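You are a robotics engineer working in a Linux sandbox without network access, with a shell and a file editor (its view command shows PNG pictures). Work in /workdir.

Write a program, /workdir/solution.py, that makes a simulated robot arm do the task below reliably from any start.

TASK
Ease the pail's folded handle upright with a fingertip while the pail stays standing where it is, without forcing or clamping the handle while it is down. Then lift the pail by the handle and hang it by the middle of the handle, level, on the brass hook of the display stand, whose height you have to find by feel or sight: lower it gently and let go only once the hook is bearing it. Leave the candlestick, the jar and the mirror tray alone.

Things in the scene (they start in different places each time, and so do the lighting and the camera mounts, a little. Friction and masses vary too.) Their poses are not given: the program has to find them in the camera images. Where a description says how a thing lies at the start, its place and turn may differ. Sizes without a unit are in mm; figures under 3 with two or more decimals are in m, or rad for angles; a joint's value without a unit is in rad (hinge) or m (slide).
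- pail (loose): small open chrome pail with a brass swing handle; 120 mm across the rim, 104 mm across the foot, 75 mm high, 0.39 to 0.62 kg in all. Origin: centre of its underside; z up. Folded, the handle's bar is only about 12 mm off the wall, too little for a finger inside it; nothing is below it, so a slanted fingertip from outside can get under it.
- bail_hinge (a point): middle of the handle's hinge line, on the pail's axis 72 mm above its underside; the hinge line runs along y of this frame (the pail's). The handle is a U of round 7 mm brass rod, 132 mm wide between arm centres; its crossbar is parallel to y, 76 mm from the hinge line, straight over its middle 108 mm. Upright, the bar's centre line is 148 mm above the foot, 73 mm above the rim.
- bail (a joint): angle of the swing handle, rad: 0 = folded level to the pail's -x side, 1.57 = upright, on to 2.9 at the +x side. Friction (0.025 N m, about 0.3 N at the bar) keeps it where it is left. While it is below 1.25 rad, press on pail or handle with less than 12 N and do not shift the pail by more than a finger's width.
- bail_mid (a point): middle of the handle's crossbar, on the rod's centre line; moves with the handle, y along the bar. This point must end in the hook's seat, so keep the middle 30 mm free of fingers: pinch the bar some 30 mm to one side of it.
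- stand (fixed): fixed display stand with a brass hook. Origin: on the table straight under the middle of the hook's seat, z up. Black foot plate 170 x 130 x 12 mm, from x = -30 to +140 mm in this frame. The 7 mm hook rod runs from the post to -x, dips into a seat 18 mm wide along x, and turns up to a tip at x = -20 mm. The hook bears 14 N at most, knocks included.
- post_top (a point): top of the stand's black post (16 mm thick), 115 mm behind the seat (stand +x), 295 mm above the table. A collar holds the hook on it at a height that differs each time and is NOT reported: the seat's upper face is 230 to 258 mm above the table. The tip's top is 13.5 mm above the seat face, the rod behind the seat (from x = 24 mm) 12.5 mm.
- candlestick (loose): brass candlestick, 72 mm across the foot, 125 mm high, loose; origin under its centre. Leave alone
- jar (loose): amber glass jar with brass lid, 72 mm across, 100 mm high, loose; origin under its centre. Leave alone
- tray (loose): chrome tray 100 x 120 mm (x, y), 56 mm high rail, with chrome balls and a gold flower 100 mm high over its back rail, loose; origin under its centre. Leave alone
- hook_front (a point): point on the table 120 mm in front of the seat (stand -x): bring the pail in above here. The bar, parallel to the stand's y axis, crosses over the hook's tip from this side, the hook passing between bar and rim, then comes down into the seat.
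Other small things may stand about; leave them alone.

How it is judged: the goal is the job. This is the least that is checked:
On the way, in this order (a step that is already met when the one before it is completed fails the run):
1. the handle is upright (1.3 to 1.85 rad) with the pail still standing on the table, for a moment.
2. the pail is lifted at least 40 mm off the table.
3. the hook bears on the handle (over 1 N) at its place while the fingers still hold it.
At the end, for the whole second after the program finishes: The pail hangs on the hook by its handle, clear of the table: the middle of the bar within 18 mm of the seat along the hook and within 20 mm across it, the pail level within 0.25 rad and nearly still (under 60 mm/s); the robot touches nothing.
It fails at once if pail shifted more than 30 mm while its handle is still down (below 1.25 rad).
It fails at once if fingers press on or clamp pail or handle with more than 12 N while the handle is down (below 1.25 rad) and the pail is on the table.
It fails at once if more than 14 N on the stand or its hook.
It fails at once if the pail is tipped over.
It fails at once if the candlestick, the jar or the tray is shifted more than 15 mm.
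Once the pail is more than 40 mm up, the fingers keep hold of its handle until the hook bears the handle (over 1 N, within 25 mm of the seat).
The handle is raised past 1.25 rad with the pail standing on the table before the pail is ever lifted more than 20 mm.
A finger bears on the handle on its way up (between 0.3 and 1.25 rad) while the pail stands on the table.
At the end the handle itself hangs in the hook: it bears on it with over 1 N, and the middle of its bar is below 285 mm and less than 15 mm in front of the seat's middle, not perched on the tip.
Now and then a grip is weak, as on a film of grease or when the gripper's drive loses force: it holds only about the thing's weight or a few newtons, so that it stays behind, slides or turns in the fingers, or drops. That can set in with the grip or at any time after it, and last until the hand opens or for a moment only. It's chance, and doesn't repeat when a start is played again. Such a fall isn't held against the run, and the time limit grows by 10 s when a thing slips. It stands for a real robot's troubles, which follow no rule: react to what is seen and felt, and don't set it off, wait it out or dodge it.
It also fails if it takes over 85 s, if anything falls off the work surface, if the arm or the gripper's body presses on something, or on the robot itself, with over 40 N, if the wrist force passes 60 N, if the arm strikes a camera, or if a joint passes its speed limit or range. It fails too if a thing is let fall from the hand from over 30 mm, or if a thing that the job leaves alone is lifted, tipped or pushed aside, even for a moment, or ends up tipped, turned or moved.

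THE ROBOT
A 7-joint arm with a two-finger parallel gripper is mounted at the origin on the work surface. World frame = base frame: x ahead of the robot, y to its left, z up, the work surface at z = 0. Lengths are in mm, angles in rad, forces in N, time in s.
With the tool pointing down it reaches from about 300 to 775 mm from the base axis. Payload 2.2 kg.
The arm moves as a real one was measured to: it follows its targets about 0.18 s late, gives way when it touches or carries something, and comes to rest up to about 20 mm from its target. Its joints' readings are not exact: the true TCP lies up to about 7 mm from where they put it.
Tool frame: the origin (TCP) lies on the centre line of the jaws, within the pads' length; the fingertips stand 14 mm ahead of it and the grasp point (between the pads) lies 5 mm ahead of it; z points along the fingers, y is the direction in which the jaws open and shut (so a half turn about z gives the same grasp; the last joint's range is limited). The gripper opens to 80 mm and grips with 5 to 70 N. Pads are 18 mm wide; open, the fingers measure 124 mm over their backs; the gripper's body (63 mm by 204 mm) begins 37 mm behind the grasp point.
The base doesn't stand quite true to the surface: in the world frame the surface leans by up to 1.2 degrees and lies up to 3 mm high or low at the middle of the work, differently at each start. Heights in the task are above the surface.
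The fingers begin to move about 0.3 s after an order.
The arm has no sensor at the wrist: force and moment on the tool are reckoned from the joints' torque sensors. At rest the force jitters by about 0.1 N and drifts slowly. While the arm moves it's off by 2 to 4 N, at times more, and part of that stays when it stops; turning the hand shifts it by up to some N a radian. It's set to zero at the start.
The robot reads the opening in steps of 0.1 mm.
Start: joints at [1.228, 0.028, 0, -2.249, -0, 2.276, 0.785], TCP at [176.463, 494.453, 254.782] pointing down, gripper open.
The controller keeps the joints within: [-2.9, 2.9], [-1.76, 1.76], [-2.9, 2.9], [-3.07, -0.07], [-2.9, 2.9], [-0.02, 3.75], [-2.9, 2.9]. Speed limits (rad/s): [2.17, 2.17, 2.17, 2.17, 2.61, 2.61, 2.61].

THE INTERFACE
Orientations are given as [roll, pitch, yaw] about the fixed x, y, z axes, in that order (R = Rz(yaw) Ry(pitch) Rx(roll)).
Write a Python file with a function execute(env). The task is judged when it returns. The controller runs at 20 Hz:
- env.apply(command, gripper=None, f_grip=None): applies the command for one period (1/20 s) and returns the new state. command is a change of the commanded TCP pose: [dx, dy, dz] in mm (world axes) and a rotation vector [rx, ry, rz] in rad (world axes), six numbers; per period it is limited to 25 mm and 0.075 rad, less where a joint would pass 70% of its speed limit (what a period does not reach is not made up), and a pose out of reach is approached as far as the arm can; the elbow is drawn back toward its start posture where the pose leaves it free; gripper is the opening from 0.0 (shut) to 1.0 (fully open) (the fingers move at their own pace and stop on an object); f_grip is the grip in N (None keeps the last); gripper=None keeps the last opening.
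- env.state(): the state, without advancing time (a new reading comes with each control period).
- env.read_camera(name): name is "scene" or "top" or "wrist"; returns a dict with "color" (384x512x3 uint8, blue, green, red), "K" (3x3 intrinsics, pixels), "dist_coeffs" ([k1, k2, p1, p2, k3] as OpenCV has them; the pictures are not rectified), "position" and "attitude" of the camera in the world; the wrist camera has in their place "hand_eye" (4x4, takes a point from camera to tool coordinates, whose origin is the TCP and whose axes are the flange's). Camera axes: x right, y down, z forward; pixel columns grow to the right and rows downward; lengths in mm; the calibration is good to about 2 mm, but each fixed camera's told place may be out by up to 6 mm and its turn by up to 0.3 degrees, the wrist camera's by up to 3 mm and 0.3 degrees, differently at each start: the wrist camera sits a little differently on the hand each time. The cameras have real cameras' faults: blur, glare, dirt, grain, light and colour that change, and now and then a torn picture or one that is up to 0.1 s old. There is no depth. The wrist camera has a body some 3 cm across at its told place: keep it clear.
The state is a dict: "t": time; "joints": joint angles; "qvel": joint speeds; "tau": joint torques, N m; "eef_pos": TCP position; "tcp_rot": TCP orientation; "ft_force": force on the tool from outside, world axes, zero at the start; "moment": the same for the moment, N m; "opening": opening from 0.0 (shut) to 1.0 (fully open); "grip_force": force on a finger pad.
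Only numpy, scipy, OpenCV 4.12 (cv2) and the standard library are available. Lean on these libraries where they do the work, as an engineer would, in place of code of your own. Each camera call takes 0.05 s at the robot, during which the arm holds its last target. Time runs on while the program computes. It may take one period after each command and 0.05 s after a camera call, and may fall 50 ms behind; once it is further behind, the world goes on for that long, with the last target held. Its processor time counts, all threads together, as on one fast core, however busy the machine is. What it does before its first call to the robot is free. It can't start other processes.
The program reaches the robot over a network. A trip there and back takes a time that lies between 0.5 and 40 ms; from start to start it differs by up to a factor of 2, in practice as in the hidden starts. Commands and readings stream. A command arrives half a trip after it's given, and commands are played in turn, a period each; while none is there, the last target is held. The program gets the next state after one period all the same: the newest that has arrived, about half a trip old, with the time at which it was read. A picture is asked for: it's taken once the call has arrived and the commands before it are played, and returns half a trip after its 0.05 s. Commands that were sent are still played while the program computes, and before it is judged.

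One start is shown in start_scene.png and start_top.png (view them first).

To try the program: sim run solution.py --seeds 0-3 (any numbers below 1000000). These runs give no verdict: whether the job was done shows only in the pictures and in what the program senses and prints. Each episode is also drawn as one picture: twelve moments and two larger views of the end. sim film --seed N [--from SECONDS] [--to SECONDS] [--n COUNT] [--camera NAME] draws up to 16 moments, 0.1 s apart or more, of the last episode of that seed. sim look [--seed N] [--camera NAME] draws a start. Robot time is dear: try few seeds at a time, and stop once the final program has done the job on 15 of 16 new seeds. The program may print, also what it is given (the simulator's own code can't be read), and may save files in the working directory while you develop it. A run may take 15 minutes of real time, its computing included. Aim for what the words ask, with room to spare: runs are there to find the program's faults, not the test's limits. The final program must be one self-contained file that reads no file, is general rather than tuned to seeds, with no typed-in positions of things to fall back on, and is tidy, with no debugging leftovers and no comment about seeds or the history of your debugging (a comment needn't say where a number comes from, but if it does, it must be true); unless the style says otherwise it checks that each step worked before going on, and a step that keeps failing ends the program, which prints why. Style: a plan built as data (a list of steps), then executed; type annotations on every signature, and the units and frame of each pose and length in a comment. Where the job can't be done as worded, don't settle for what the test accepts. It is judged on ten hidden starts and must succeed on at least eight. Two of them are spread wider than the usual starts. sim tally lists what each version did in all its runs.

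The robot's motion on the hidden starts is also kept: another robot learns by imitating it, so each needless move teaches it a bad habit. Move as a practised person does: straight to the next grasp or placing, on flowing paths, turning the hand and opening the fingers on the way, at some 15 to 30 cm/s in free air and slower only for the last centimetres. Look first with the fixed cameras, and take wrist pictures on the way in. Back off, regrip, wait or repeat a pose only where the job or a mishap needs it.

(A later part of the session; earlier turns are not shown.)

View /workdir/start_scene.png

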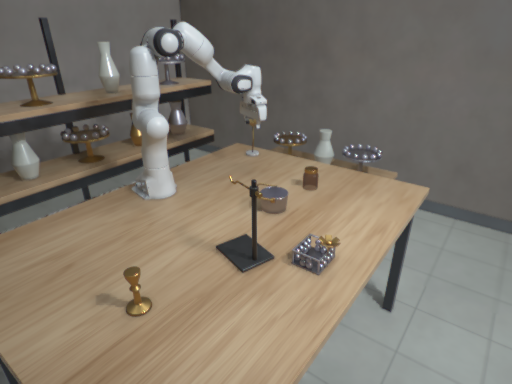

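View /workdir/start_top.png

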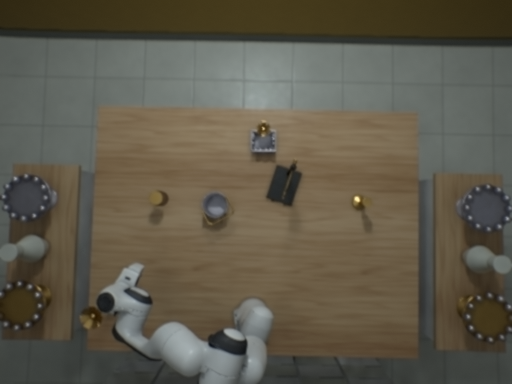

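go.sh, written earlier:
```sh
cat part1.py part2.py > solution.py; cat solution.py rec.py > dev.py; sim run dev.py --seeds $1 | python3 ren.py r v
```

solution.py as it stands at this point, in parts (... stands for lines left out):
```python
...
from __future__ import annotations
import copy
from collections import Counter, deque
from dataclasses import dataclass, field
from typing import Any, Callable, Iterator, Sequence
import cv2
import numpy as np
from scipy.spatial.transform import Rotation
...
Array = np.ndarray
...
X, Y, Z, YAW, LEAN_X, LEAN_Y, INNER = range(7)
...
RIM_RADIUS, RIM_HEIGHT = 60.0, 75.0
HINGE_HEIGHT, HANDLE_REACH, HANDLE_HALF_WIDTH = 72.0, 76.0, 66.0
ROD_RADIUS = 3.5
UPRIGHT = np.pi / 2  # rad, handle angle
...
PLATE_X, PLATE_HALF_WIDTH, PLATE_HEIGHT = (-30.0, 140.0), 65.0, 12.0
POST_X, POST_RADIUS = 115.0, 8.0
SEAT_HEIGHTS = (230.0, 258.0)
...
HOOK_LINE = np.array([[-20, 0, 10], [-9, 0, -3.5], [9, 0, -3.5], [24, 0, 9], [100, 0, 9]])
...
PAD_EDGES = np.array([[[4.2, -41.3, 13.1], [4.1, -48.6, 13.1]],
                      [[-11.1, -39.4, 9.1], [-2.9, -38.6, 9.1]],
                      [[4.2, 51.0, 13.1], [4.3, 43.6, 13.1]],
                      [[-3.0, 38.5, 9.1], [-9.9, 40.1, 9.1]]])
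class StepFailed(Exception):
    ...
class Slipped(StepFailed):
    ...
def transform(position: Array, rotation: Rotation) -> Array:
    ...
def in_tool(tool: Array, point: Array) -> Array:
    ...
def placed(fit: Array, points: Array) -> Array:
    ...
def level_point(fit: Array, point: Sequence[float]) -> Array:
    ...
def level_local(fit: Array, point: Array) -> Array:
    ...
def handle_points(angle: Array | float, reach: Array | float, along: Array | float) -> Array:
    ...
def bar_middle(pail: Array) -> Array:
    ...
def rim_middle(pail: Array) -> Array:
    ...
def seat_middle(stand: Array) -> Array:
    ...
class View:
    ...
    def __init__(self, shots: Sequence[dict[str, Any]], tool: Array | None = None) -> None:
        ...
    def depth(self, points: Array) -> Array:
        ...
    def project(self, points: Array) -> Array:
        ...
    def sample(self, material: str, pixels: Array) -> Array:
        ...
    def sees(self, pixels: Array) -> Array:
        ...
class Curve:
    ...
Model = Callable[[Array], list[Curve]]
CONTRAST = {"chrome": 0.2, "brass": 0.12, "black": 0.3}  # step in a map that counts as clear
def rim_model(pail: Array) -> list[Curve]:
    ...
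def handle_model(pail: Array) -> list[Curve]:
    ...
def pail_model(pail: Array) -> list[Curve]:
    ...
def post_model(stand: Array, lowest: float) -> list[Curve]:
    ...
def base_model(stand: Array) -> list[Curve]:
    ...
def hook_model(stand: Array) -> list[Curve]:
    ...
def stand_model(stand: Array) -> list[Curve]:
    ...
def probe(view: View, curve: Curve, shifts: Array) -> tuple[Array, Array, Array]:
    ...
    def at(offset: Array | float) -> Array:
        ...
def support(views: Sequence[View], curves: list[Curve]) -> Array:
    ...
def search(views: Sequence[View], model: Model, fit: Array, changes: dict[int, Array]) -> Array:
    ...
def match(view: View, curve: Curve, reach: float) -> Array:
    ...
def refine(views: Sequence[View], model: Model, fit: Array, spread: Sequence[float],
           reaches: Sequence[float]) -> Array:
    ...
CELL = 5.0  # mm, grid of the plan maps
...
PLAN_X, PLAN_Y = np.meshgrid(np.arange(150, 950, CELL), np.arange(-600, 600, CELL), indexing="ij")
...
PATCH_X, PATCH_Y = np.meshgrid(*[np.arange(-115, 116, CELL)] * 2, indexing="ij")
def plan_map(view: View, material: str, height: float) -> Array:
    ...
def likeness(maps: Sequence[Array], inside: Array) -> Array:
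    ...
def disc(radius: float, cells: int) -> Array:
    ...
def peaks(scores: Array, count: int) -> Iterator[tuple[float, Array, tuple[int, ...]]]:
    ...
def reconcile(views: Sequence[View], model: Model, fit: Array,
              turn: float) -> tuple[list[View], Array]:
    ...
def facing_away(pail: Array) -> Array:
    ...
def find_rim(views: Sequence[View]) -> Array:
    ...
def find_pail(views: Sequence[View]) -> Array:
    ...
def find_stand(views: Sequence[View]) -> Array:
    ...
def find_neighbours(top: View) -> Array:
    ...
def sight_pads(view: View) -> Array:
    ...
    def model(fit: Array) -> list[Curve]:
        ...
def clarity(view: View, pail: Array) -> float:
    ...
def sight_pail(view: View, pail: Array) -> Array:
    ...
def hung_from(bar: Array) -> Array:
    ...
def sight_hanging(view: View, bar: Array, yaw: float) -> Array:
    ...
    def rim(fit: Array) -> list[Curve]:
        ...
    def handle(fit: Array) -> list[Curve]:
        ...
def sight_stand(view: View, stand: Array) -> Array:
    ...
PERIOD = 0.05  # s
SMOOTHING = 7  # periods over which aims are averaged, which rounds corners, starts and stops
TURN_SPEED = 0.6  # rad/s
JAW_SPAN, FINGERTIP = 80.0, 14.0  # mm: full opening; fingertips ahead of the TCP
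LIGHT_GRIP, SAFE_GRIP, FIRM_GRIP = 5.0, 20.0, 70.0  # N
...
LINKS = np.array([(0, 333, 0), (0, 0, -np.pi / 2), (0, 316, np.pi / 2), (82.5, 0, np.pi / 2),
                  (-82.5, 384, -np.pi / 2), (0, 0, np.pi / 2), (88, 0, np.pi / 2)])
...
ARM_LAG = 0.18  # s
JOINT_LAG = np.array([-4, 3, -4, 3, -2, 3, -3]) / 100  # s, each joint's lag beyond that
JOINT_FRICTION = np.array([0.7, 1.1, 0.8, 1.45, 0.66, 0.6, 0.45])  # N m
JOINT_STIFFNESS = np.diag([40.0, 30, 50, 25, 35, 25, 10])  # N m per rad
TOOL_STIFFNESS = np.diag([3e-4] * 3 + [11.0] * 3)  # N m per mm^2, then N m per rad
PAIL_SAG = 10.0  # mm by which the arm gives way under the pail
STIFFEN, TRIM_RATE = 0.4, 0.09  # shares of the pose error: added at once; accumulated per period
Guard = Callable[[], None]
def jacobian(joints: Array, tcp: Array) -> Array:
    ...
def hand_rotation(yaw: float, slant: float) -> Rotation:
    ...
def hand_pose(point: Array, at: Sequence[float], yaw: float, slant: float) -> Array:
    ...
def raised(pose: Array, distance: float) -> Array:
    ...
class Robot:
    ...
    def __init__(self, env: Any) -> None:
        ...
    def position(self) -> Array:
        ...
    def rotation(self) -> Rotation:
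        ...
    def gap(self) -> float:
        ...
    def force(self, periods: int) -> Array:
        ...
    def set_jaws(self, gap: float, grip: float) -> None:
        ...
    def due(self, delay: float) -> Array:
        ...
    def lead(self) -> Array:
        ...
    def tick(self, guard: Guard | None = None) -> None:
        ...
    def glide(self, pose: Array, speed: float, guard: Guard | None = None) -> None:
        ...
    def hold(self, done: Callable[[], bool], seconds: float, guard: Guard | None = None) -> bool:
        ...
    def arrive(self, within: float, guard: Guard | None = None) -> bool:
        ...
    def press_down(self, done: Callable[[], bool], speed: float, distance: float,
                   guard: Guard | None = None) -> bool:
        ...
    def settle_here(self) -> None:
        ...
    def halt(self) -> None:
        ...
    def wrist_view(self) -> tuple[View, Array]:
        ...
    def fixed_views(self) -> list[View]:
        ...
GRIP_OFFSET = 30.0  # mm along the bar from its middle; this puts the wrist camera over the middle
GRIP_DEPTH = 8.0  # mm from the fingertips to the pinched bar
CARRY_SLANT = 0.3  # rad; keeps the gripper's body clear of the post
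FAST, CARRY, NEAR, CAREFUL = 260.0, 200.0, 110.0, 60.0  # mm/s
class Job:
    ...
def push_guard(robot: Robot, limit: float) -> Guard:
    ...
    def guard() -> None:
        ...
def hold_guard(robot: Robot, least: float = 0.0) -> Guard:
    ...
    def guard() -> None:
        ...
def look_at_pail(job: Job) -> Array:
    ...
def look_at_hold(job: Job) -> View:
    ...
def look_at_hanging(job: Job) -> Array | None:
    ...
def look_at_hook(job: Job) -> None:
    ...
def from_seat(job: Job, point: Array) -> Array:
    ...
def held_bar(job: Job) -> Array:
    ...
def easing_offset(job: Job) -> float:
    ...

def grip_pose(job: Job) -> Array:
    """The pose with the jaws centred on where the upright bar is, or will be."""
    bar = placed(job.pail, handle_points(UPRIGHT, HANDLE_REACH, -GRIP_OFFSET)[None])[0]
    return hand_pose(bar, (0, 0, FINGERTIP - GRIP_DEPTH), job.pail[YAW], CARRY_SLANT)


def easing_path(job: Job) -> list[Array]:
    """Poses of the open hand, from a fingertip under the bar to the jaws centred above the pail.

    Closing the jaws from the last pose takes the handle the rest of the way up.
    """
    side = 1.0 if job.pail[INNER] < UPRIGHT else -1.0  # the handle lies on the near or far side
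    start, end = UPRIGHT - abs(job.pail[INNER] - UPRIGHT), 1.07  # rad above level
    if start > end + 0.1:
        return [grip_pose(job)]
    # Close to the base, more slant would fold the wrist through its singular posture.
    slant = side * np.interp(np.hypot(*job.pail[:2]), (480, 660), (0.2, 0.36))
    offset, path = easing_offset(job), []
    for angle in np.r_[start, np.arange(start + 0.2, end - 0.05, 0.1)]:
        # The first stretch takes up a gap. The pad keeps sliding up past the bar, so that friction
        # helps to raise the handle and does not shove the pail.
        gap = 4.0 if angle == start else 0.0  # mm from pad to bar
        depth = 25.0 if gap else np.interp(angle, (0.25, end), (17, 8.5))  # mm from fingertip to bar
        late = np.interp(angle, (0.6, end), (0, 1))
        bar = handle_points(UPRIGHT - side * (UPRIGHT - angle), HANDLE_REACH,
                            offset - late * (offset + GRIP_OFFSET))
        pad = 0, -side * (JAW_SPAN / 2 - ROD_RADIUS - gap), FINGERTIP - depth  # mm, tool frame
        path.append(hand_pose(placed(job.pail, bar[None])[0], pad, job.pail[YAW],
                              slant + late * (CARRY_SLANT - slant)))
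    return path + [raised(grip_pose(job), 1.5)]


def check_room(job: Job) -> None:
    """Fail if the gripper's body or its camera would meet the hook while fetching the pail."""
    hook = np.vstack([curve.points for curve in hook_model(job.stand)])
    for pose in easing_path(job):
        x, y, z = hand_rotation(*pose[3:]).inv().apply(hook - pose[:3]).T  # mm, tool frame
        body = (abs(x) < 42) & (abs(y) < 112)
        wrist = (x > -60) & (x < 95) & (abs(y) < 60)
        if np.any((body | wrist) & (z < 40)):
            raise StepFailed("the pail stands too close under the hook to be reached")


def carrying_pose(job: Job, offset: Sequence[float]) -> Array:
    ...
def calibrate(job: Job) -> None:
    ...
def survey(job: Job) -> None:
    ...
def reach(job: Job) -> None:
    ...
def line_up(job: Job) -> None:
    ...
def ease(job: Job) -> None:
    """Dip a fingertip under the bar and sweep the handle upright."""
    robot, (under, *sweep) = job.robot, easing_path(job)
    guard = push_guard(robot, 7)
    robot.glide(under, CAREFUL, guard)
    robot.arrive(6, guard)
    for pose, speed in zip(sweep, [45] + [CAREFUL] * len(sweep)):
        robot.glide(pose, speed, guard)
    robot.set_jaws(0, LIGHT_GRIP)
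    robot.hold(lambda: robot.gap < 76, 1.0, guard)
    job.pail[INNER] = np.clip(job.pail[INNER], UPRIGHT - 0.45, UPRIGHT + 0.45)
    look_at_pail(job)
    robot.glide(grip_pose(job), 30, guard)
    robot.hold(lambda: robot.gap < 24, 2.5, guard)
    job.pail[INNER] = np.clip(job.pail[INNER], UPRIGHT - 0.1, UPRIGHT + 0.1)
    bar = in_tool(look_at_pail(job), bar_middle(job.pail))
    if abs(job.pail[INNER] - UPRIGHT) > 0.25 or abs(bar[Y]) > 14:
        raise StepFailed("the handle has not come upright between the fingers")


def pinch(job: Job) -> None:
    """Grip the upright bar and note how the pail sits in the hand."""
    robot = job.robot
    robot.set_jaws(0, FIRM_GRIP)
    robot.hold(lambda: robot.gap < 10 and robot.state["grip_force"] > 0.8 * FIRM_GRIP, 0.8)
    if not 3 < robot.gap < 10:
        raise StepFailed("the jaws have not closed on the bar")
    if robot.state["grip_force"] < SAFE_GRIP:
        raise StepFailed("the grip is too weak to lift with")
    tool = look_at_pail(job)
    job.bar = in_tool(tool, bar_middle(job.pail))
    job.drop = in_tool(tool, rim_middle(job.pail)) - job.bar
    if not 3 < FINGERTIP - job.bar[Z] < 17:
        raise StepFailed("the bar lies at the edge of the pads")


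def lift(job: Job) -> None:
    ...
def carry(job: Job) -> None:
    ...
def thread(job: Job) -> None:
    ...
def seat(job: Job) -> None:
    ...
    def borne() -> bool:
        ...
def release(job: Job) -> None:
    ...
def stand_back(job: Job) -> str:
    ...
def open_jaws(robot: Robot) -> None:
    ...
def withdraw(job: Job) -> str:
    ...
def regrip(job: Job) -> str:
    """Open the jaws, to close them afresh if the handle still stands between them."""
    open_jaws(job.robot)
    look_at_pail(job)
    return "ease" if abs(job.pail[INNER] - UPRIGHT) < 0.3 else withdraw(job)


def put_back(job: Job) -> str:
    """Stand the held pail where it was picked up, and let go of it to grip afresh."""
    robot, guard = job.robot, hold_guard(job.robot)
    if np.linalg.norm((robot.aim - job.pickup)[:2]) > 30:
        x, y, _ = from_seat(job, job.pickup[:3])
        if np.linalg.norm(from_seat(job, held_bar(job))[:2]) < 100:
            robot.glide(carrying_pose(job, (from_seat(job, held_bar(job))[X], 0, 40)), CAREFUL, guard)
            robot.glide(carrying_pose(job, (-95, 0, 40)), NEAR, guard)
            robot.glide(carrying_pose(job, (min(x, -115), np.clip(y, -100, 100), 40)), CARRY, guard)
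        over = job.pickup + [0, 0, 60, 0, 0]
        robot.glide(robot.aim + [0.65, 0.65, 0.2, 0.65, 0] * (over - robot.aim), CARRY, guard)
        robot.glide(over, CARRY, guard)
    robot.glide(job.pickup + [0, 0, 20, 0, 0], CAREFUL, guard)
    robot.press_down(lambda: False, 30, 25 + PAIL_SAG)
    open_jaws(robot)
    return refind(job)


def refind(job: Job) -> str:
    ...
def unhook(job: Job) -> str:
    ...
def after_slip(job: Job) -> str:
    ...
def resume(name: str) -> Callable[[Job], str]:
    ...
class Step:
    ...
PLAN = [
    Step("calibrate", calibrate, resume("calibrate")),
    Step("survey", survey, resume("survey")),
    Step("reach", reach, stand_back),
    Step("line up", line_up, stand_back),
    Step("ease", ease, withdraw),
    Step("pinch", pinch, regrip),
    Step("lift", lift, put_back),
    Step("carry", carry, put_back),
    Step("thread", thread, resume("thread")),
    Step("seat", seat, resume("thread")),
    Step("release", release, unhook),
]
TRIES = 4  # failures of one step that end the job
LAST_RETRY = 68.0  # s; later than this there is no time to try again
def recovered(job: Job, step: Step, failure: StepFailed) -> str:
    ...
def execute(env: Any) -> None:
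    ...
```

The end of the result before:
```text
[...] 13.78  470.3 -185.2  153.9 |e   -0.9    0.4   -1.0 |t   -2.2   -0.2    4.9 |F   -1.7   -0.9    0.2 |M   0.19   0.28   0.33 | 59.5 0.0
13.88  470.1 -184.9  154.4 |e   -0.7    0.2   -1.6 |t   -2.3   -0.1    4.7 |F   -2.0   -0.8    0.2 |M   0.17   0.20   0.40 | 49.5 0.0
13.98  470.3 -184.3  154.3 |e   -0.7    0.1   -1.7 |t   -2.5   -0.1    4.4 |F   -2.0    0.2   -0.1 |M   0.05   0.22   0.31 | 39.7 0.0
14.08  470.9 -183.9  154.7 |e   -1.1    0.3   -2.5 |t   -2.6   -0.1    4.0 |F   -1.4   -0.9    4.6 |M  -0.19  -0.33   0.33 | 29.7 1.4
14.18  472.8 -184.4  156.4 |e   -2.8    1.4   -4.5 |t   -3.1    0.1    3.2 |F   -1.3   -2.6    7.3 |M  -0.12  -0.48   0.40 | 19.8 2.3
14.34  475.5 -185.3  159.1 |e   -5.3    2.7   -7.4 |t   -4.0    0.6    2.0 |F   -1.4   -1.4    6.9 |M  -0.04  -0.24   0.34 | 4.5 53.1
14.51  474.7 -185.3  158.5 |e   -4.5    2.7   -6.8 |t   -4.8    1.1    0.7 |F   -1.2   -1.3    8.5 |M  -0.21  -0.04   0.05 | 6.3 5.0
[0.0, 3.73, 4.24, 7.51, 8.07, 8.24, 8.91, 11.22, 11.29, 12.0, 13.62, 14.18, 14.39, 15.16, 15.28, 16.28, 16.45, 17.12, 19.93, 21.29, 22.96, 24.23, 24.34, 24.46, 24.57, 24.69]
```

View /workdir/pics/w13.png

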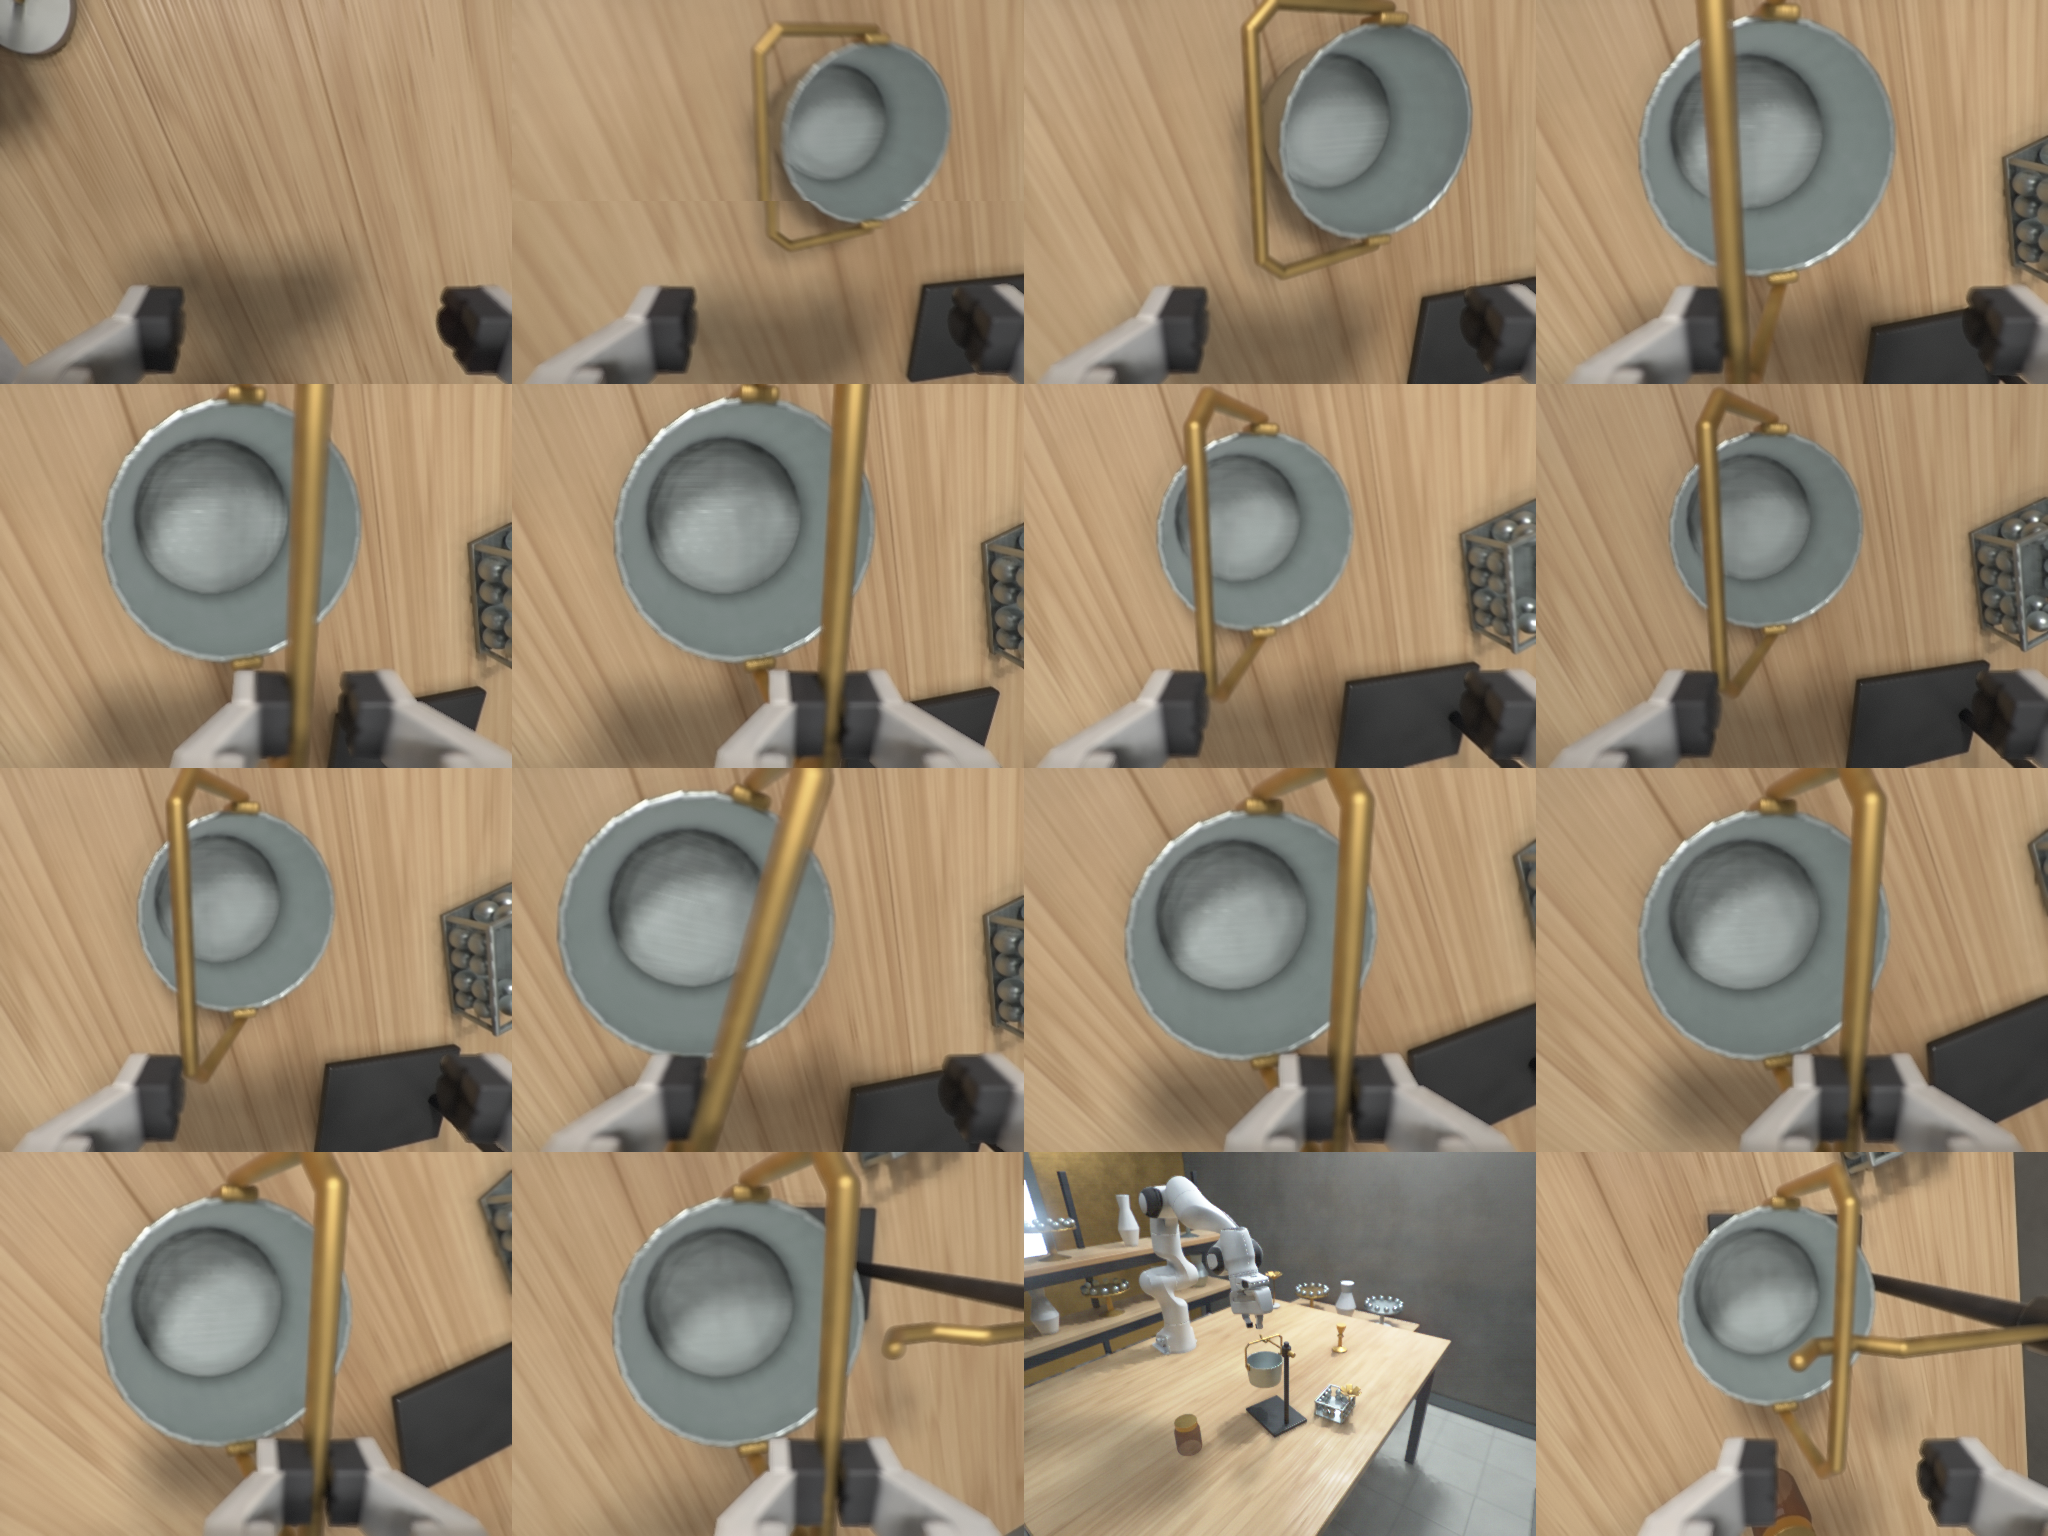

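```bash
cd /workdir && python3 - <<'E'
q=open('part2.py').read()
def rep(a,b):
    global q
    assert q.count(a)==1,a
    q=q.replace(a,b)
old=q[q.index('def easing_path'):q.index('def check_room')]
rep(old,'''def easing_path(job: Job) -> list[Array]:
    """Poses of the open hand, from a fingertip under the bar to the jaws centred above the pail.

    A handle on the near side is swept most of the way, and the closing jaws do the rest. One on
    the far side would pass under the slanted jaws, so it is swept all the way.
    """
    tilt = job.pail[INNER] - UPRIGHT
    if -0.4 < tilt < 0.09:
        return [grip_pose(job)]
    side, end = (1.0, 1.07) if tilt < 0 else (-1.0, UPRIGHT)
    start = UPRIGHT - abs(tilt)  # rad above level, like `end`
    # Close to the base, more slant would fold the wrist through its singular posture.
    slant = side * np.interp(np.hypot(*job.pail[:2]), (480, 660), (0.2, 0.36))
    offset = easing_offset(job)

    def beside_bar(angle: float, gap: float, depth: float) -> Array:
        """The pose with the pad `gap` mm from the bar and the fingertip `depth` mm past it."""
        late = np.interp(angle, (0.6, end), (0, 1))
        bar = handle_points(UPRIGHT - side * (UPRIGHT - angle), HANDLE_REACH,
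                            offset - late * (offset + GRIP_OFFSET))
        pad = 0, -side * (JAW_SPAN / 2 - ROD_RADIUS - gap), FINGERTIP - depth  # mm, tool frame
        return hand_pose(placed(job.pail, bar[None])[0], pad, job.pail[YAW],
                         slant + late * (CARRY_SLANT - slant))

    # The pad keeps sliding up past the bar, so that friction helps to raise the handle and does
    # not shove the pail. Contact begins on the pad, for the bar would catch in the recess behind.
    under = beside_bar(start, 4, np.interp(start, (0.1, 0.5, end), (25, 16, 9)))
    angles = np.r_[np.arange(start + 0.2, end - 0.05, 0.1), [end] * (side < 0)]
    sweep = [beside_bar(angle, 0, np.interp(angle, (0.25, end), (17, 8.5))) for angle in angles]
    return [under, *sweep, raised(grip_pose(job), 1.5)]


''')
rep("UPRIGHT - 0.45, UPRIGHT + 0.45)","UPRIGHT - 0.45, UPRIGHT)")
rep("job.pail[INNER] = np.clip(job.pail[INNER], UPRIGHT - 0.1, UPRIGHT + 0.1)","job.pail[INNER] = max(job.pail[INNER], UPRIGHT - 0.1)")
rep('''    if not 3 < FINGERTIP - job.bar[Z] < 17:
        raise StepFailed("the bar lies at the edge of the pads")
''','''    if not (3 < FINGERTIP - job.bar[Z] < 17 and 22 < job.bar[X] < 44):
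        raise StepFailed("the pads have not taken the bar at the right spot")
''')
rep("    robot.press_down(lambda: False, 30, 25 + PAIL_SAG)\n","    robot.press_down(lambda: -robot.error[Z] > PAIL_SAG, 30, 30 + PAIL_SAG, guard)\n")
rep('''    return "ease" if abs(job.pail[INNER] - UPRIGHT) < 0.3 else withdraw(job)''','''    return "ease" if len(easing_path(job)) == 1 else withdraw(job)''')
open('part2.py','w').write(q)
E
cat > faults.txt <<'E'
{(559.9,137.):('lift',0,'drop',.3),(533.9,-223.3):('carry',.3,'drop',.3),(489.5,229.7):('seat',0,'drop',.3),(531.1,138.3):('release',0,'fail',0),(669.9,203.3):('carry',1.3,'drop',.1)}
E
sh go.sh 13,15,16,18,19
```

```text
seed 13: ran (20.72 s, 0.16 s of it while the program computed)
  peaks (forces smoothed over 0.04 s; joint_speed as a share of its limit): {'wrist_N': 6.14, 'joint_speed': 0.29}
  printed:
     0.00 pail0 [559.9 137.   -0.1] yaw -0.29 th 0.22
     0.00 seat0 [ 627.6 -131.   258.2] yaw -0.31
    FAULT ('lift', 0, 'drop', 0.3)
     2.62 pail [563.  133.6   4. ] yaw -0.25 th 0.23 c 0.86
     3.08 pail [562.6 135.    4.4] yaw -0.25 th 0.21 c 0.88
     6.35 pail [562.7 134.4   4. ] yaw -0.24 th 1.13 c 0.79
     6.92 pail [562.7 134.3   4. ] yaw -0.24 th 1.50 c 0.79
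     7.08 pail [562.7 134.2   4. ] yaw -0.25 th 1.58 c 0.76
    Step 'lift' failed at 7.5 s: the grip has gone weak.
     9.10 pail [559.  127.2   4.4] yaw -0.26 th 1.60 c 0.79
     9.38 pail [558.8 126.9   4.2] yaw -0.26 th 1.60 c 0.80
    10.94 pail [558.5 128.    4. ] yaw -0.27 th 1.61 c 0.75
    11.51 pail [558.9 128.1   4. ] yaw -0.26 th 1.62 c 0.71
    11.68 pail [558.8 128.    3.9] yaw -0.27 th 1.58 c 0.75
    12.34   hold [-0.95 -1.06 -0.37] c 0.75 gf 70
    14.40   hold [-0.97 -1.43 -0.49] c 0.71 gf 70
    14.40 seat [ 629.2 -135.6  259.8] yaw -0.29 c 0.46
    15.77   hold [-0.84 -1.41 -0.48] c 0.71 gf 70
    15.77 seat [ 626.7 -134.7  261.2] yaw -0.29 c 0.80
    17.33   hold [ 0.56 -0.5  -0.15] c 0.73 gf 70
    17.33 seat [ 626.6 -134.1  261.5] yaw -0.29 c 0.65
    18.60   hung [0.36 0.44 2.  ] rim [ -0.16  -1.98 -70.96] c 0.74
    18.72   hung [0.42 0.27 1.94] rim [ -0.08  -2.31 -71.02] c 0.74
    18.83   hung [0.45 0.03 1.86] rim [ -0.06  -2.16 -71.1 ] c 0.76
    18.95   hung [0.56 0.18 1.79] rim [  0.18  -1.65 -71.18] c 0.77
    19.07   hung [0.56 0.2  2.03] rim [  0.16  -1.39 -70.95] c 0.76
    The pail hangs on the hook.
seed 15: ran (25.42 s, 0.25 s of it while the program computed)
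  peaks (forces smoothed over 0.04 s; joint_speed as a share of its limit): {'wrist_N': 6.71, 'joint_speed': 0.35}
  printed:
     0.00 pail0 [ 533.9 -223.3   -0.1] yaw -0.68 th 0.27
     0.00 seat0 [528.2 225.9 244.4] yaw -0.09
    FAULT ('carry', 0.3, 'drop', 0.3)
     3.73 pail [ 532.3 -228.9   -2.7] yaw -0.69 th 0.28 c 0.72
     4.24 pail [ 533.5 -227.1   -2.9] yaw -0.69 th 0.27 c 0.71
     7.41 pail [ 534.4 -227.    -2.6] yaw -0.69 th 1.12 c 0.73
     7.97 pail [ 534.6 -227.1   -2.6] yaw -0.69 th 1.49 c 0.74
     8.14 pail [ 534.8 -227.2   -2.7] yaw -0.68 th 1.58 c 0.73
     8.81   hold [-1.92 -0.57 -0.18] c 0.73 gf 70
    Step 'carry' failed at 9.5 s: the grip has gone weak.
    Recovering from 'carry': the bar has slipped out of the fingers.
    11.12 pail [ 480.  -155.    -0.6] yaw -0.26 th 1.79 c 0.78
    12.07 pail [ 481.5 -154.6   -0.1] yaw -0.25 th 1.80 c 0.76
    14.79 pail [ 482.5 -153.1   -2. ] yaw -0.25 th 1.61 c 0.75
    15.36 pail [ 482.7 -153.    -2.1] yaw -0.25 th 1.62 c 0.74
    15.52 pail [ 482.8 -153.1   -2.2] yaw -0.24 th 1.59 c 0.74
    16.18   hold [-2.23  0.53  0.13] c 0.73 gf 70
    19.00   hold [-2.06  0.73  0.19] c 0.61 gf 70
    19.00 seat [530.2 217.3 249.9] yaw -0.08 c 0.62
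    20.36   hold [-2.17  1.02  0.27] c 0.69 gf 70
    20.36 seat [529.2 218.  251.2] yaw -0.09 c 0.84
    22.02   hold [-0.79  0.45  0.13] c 0.72 gf 70
    22.02 seat [529.3 218.3 250.2] yaw -0.09 c 0.62
    23.29   hung [1.54 0.24 1.27] rim [  2.93  -1.6  -71.69] c 0.69
    23.40   hung [1.61 0.63 1.35] rim [  3.01  -1.38 -71.61] c 0.69
    23.52   hung [1.72 0.61 1.39] rim [  2.97  -0.94 -71.58] c 0.69
    23.63   hung [ 1.71 -0.41  1.13] rim [  3.    -0.73 -71.86] c 0.69
    23.75   hung [ 1.75 -0.83  1.09] rim [  3.    -1.06 -71.9 ] c 0.69
    The pail hangs on the hook.
seed 16: ran (35.68 s, 0.11 s of it while the program computed)
  peaks (forces smoothed over 0.04 s; joint_speed as a share of its limit): {'wrist_N': 5.42, 'joint_speed': 0.31}
  printed:
     0.00 pail0 [489.5 229.7  -0. ] yaw -0.00 th 0.05
     0.00 seat0 [ 566.9 -171.2  247.5] yaw 0.21
    FAULT ('seat', 0, 'drop', 0.3)
     2.26 pail [495.  228.8   4. ] yaw 0.13 th 0.12 c 0.83
     2.67 pail [493.2 230.2   4.4] yaw 0.13 th 0.11 c 0.80
     6.22 pail [496.3 230.4   4.5] yaw 0.18 th 1.07 c 0.75
     6.74 pail [496.6 230.3   4.5] yaw 0.18 th 1.42 c 0.73
     6.96 pail [496.7 230.3   4.6] yaw 0.18 th 1.56 c 0.72
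     7.62   hold [-0.91 -0.15 -0.05] c 0.73 gf 70
    10.58   hold [-0.3  -0.23 -0.07] c 0.61 gf 70
    10.58 seat [ 574.2 -175.3  248.7] yaw 0.22 c 0.45
    11.99   hold [ 0.23 -0.11 -0.03] c 0.70 gf 70
    11.99 seat [ 567.8 -175.   253.4] yaw 0.22 c 0.82
    12.66   hung [ 4.26 -1.17  4.64] rim [  4.11  -3.5  -68.32] c 0.69
    12.66   hold [-1.83 -2.64 -0.88] c 0.68 gf 0
    Step 'seat' failed at 12.8 s: the pail has moved in the fingers.
    Recovering from 'seat': the bar has slipped out of the fingers.
    13.63   hung [-0.1  -1.6   3.19] rim [  3.97  -1.73 -69.7 ] c 0.26
    13.63   hung [ 2.67 -1.85  3.43] rim [  4.2   -1.47 -69.55] c 0.48
    23.30 pail [497.8 232.9   5.6] yaw 0.17 th 1.59 c 0.78
    23.48 pail [498.4 232.3   5. ] yaw 0.17 th 1.59 c 0.76
    25.14 pail [498.  232.9   4.9] yaw 0.17 th 1.58 c 0.69
    25.70 pail [497.8 233.    4.7] yaw 0.17 th 1.58 c 0.71
    25.87 pail [497.8 232.9   4.8] yaw 0.17 th 1.59 c 0.71
    26.53   hold [-1.07  0.3   0.09] c 0.68 gf 70
    29.55   hold [-0.59  0.15  0.04] c 0.60 gf 70
    29.55 seat [ 571.2 -174.7  252.7] yaw 0.22 c 0.49
    30.91   hold [-0.13  0.42  0.14] c 0.66 gf 70
    30.91 seat [ 567.6 -175.1  253.9] yaw 0.22 c 0.84
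    32.37   hold [0.88 0.23 0.08] c 0.66 gf 70
    32.37 seat [ 567.9 -174.5  254.5] yaw 0.22 c 0.67
    33.63   hung [-0.65  1.99  4.69] rim [ -1.45  -1.08 -68.24] c 0.68
    33.75   hung [-0.68  1.9   3.92] rim [ -1.17  -2.86 -68.92] c 0.67
    33.87   hung [-0.67  1.88  3.92] rim [ -1.01  -3.33 -68.9 ] c 0.66
    33.98   hung [-0.5   2.07  3.04] rim [ -1.25  -2.46 -69.82] c 0.67
    34.08   hung [-0.25  2.26  2.75] rim [ -1.38  -1.02 -70.17] c 0.68
    The pail hangs on the hook.
seed 18: ran (36.15 s, 0.1 s of it while the program computed)
  peaks (forces smoothed over 0.04 s; joint_speed as a share of its limit): {'wrist_N': 4.65, 'joint_speed': 0.47}
  printed:
     0.00 pail0 [531.1 138.3  -0.1] yaw -0.34 th 0.13
     0.00 seat0 [ 536.9 -162.3  254.6] yaw 0.04
    FAULT ('release', 0, 'fail', 0)
     2.51 pail [531.3 133.2   4.4] yaw -0.31 th 0.14 c 0.65
     2.92 pail [530.2 136.2   5.4] yaw -0.31 th 0.13 c 0.70
     6.43 pail [531.9 136.    4.6] yaw -0.31 th 1.14 c 0.70
     6.95 pail [532.5 136.    4.4] yaw -0.30 th 1.47 c 0.68
     7.17 pail [532.6 136.1   4.5] yaw -0.30 th 1.58 c 0.48
     7.83   hold [-1.01  0.06  0.04] c 0.58 gf 70
    10.34   hold [-1.31  0.04  0.03] c 0.57 gf 70
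    10.34 seat [ 532.7 -167.7  254.7] yaw 0.04 c 0.40
    11.56   hold [-1.69  0.05  0.04] c 0.55 gf 70
    11.56 seat [ 530.1 -169.   253.1] yaw 0.06 c 0.58
    13.02   hold [-0.23 -0.84 -0.24] c 0.54 gf 70
    13.02 seat [ 530.8 -168.4  254. ] yaw 0.06 c 0.38
    14.28   hung [-1.19  0.38  5.34] rim [  0.31  -0.32 -67.64] c 0.66
    14.40   hung [-1.18  2.08  4.66] rim [  0.1   -1.28 -68.25] c 0.64
    14.51   hung [-1.12  2.24  4.38] rim [ -0.07  -1.49 -68.51] c 0.64
    14.62   hung [-1.06  2.32  3.84] rim [ -0.02  -0.84 -69.09] c 0.65
    14.74   hung [-0.85  1.9   3.97] rim [  0.3    0.17 -69.  ] c 0.65
    Step 'release' failed at 14.8 s: injected.
    14.85   hung [-0.85  0.68  4.08] rim [  0.51   0.39 -68.91] c 0.67
    24.27 pail [533.  134.1   4.9] yaw -0.31 th 1.57 c 0.74
    24.44 pail [533.6 133.7   4.5] yaw -0.31 th 1.58 c 0.73
    26.06 pail [533.7 134.6   4.6] yaw -0.31 th 1.59 c 0.61
    26.57 pail [534.1 134.9   4.4] yaw -0.29 th 1.60 c 0.53
    26.78 pail [534.  135.1   4.4] yaw -0.27 th 1.58 c 0.56
    27.45   hold [-0.44 -0.16 -0.04] c 0.57 gf 70
    30.07   hold [-0.67 -0.56 -0.15] c 0.54 gf 70
    30.07 seat [ 533.7 -168.2  253.6] yaw 0.05 c 0.33
    31.38   hold [-1.09 -0.49 -0.13] c 0.54 gf 70
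    31.38 seat [ 529.9 -168.7  253.7] yaw 0.06 c 0.60
    32.84   hold [ 0.24 -0.39 -0.12] c 0.54 gf 70
    32.84 seat [ 530.8 -168.1  254.3] yaw 0.06 c 0.33
    34.11   hung [-2.02 -0.05  4.71] rim [ -0.01  -0.35 -68.26] c 0.65
    34.22   hung [-2.04  1.96  4.21] rim [ -0.79  -1.34 -68.7 ] c 0.63
    34.33   hung [-2.03  2.44  3.92] rim [ -1.27  -1.76 -68.96] c 0.63
    34.44   hung [-1.92  2.51  3.42] rim [ -0.82  -1.19 -69.47] c 0.63
    34.56   hung [-1.69  2.29  3.3 ] rim [  0.21   0.01 -69.64] c 0.65
    The pail hangs on the hook.
seed 19: ran (24.12 s, 0.1 s of it while the program computed)
  peaks (forces smoothed over 0.04 s; joint_speed as a share of its limit): {'wrist_N': 5.86, 'joint_speed': 0.39}
  printed:
     0.00 pail0 [669.9 203.3  -0. ] yaw -0.43 th 0.05
     0.00 seat0 [561.5 -88.5 251.1] yaw 0.04
    FAULT ('carry', 1.3, 'drop', 0.1)
     2.66 pail [678.  193.7   8. ] yaw -0.42 th 0.10 c 0.81
     3.12 pail [677.5 195.1   8.7] yaw -0.41 th 0.06 c 0.84
     6.79 pail [679.2 192.9   7.9] yaw -0.41 th 1.11 c 0.78
     7.35 pail [678.9 192.6   8.1] yaw -0.42 th 1.47 c 0.74
     7.52 pail [678.6 192.5   8.1] yaw -0.41 th 1.55 c 0.74
     8.18   hold [-1.96  0.47  0.09] c 0.72 gf 70
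    Step 'carry' failed at 9.9 s: the grip has gone weak.
    Recovering from 'carry': the bar has slipped out of the fingers.
    11.15 pail [419.1 -26.7   0.7] yaw 0.74 th 1.55 c 0.73
    12.53 pail [418.2 -24.9   0.7] yaw 0.73 th 1.57 c 0.75
    14.15 pail [419.  -23.    0.8] yaw 0.75 th 1.58 c 0.70
    14.72 pail [419.2 -22.6   0.4] yaw 0.75 th 1.59 c 0.71
    14.88 pail [419.2 -22.7   0.6] yaw 0.75 th 1.61 c 0.68
    15.55   hold [-1.21 -0.02 -0.01] c 0.67 gf 70
    17.81   hold [-1.93  1.23  0.39] c 0.62 gf 70
    17.81 seat [565.9 -99.7 252.6] yaw 0.04 c 0.50
    19.18   hold [-2.16  1.22  0.38] c 0.71 gf 70
    19.18 seat [562.  -98.4 255.7] yaw 0.03 c 0.80
    20.74   hold [-1.13  0.86  0.28] c 0.66 gf 70
    20.74 seat [562.2 -98.  255.5] yaw 0.03 c 0.63
    22.05   hung [-0.5  -0.62  3.31] rim [  0.54  -1.59 -69.68] c 0.67
    22.17   hung [-0.29 -0.54  2.72] rim [  1.52  -0.31 -70.26] c 0.70
    22.28   hung [-0.35 -0.58  3.09] rim [  1.3   -0.15 -69.89] c 0.70
    22.39   hung [-0.25 -0.99  2.88] rim [  0.31  -1.28 -70.12] c 0.68
    22.51   hung [-0.28 -1.1   3.24] rim [ -0.72  -2.6  -69.75] c 0.69
    The pail hangs on the hook.
seed 13 drawn, picture: /workdir/pics/film_90_13.png
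seed 15 drawn, picture: /workdir/pics/film_90_15.png
seed 16 drawn, picture: /workdir/pics/film_90_16.png
seed 18 drawn, picture: /workdir/pics/film_90_18.png
seed 19 drawn, picture: /workdir/pics/film_90_19.png
5 run
```

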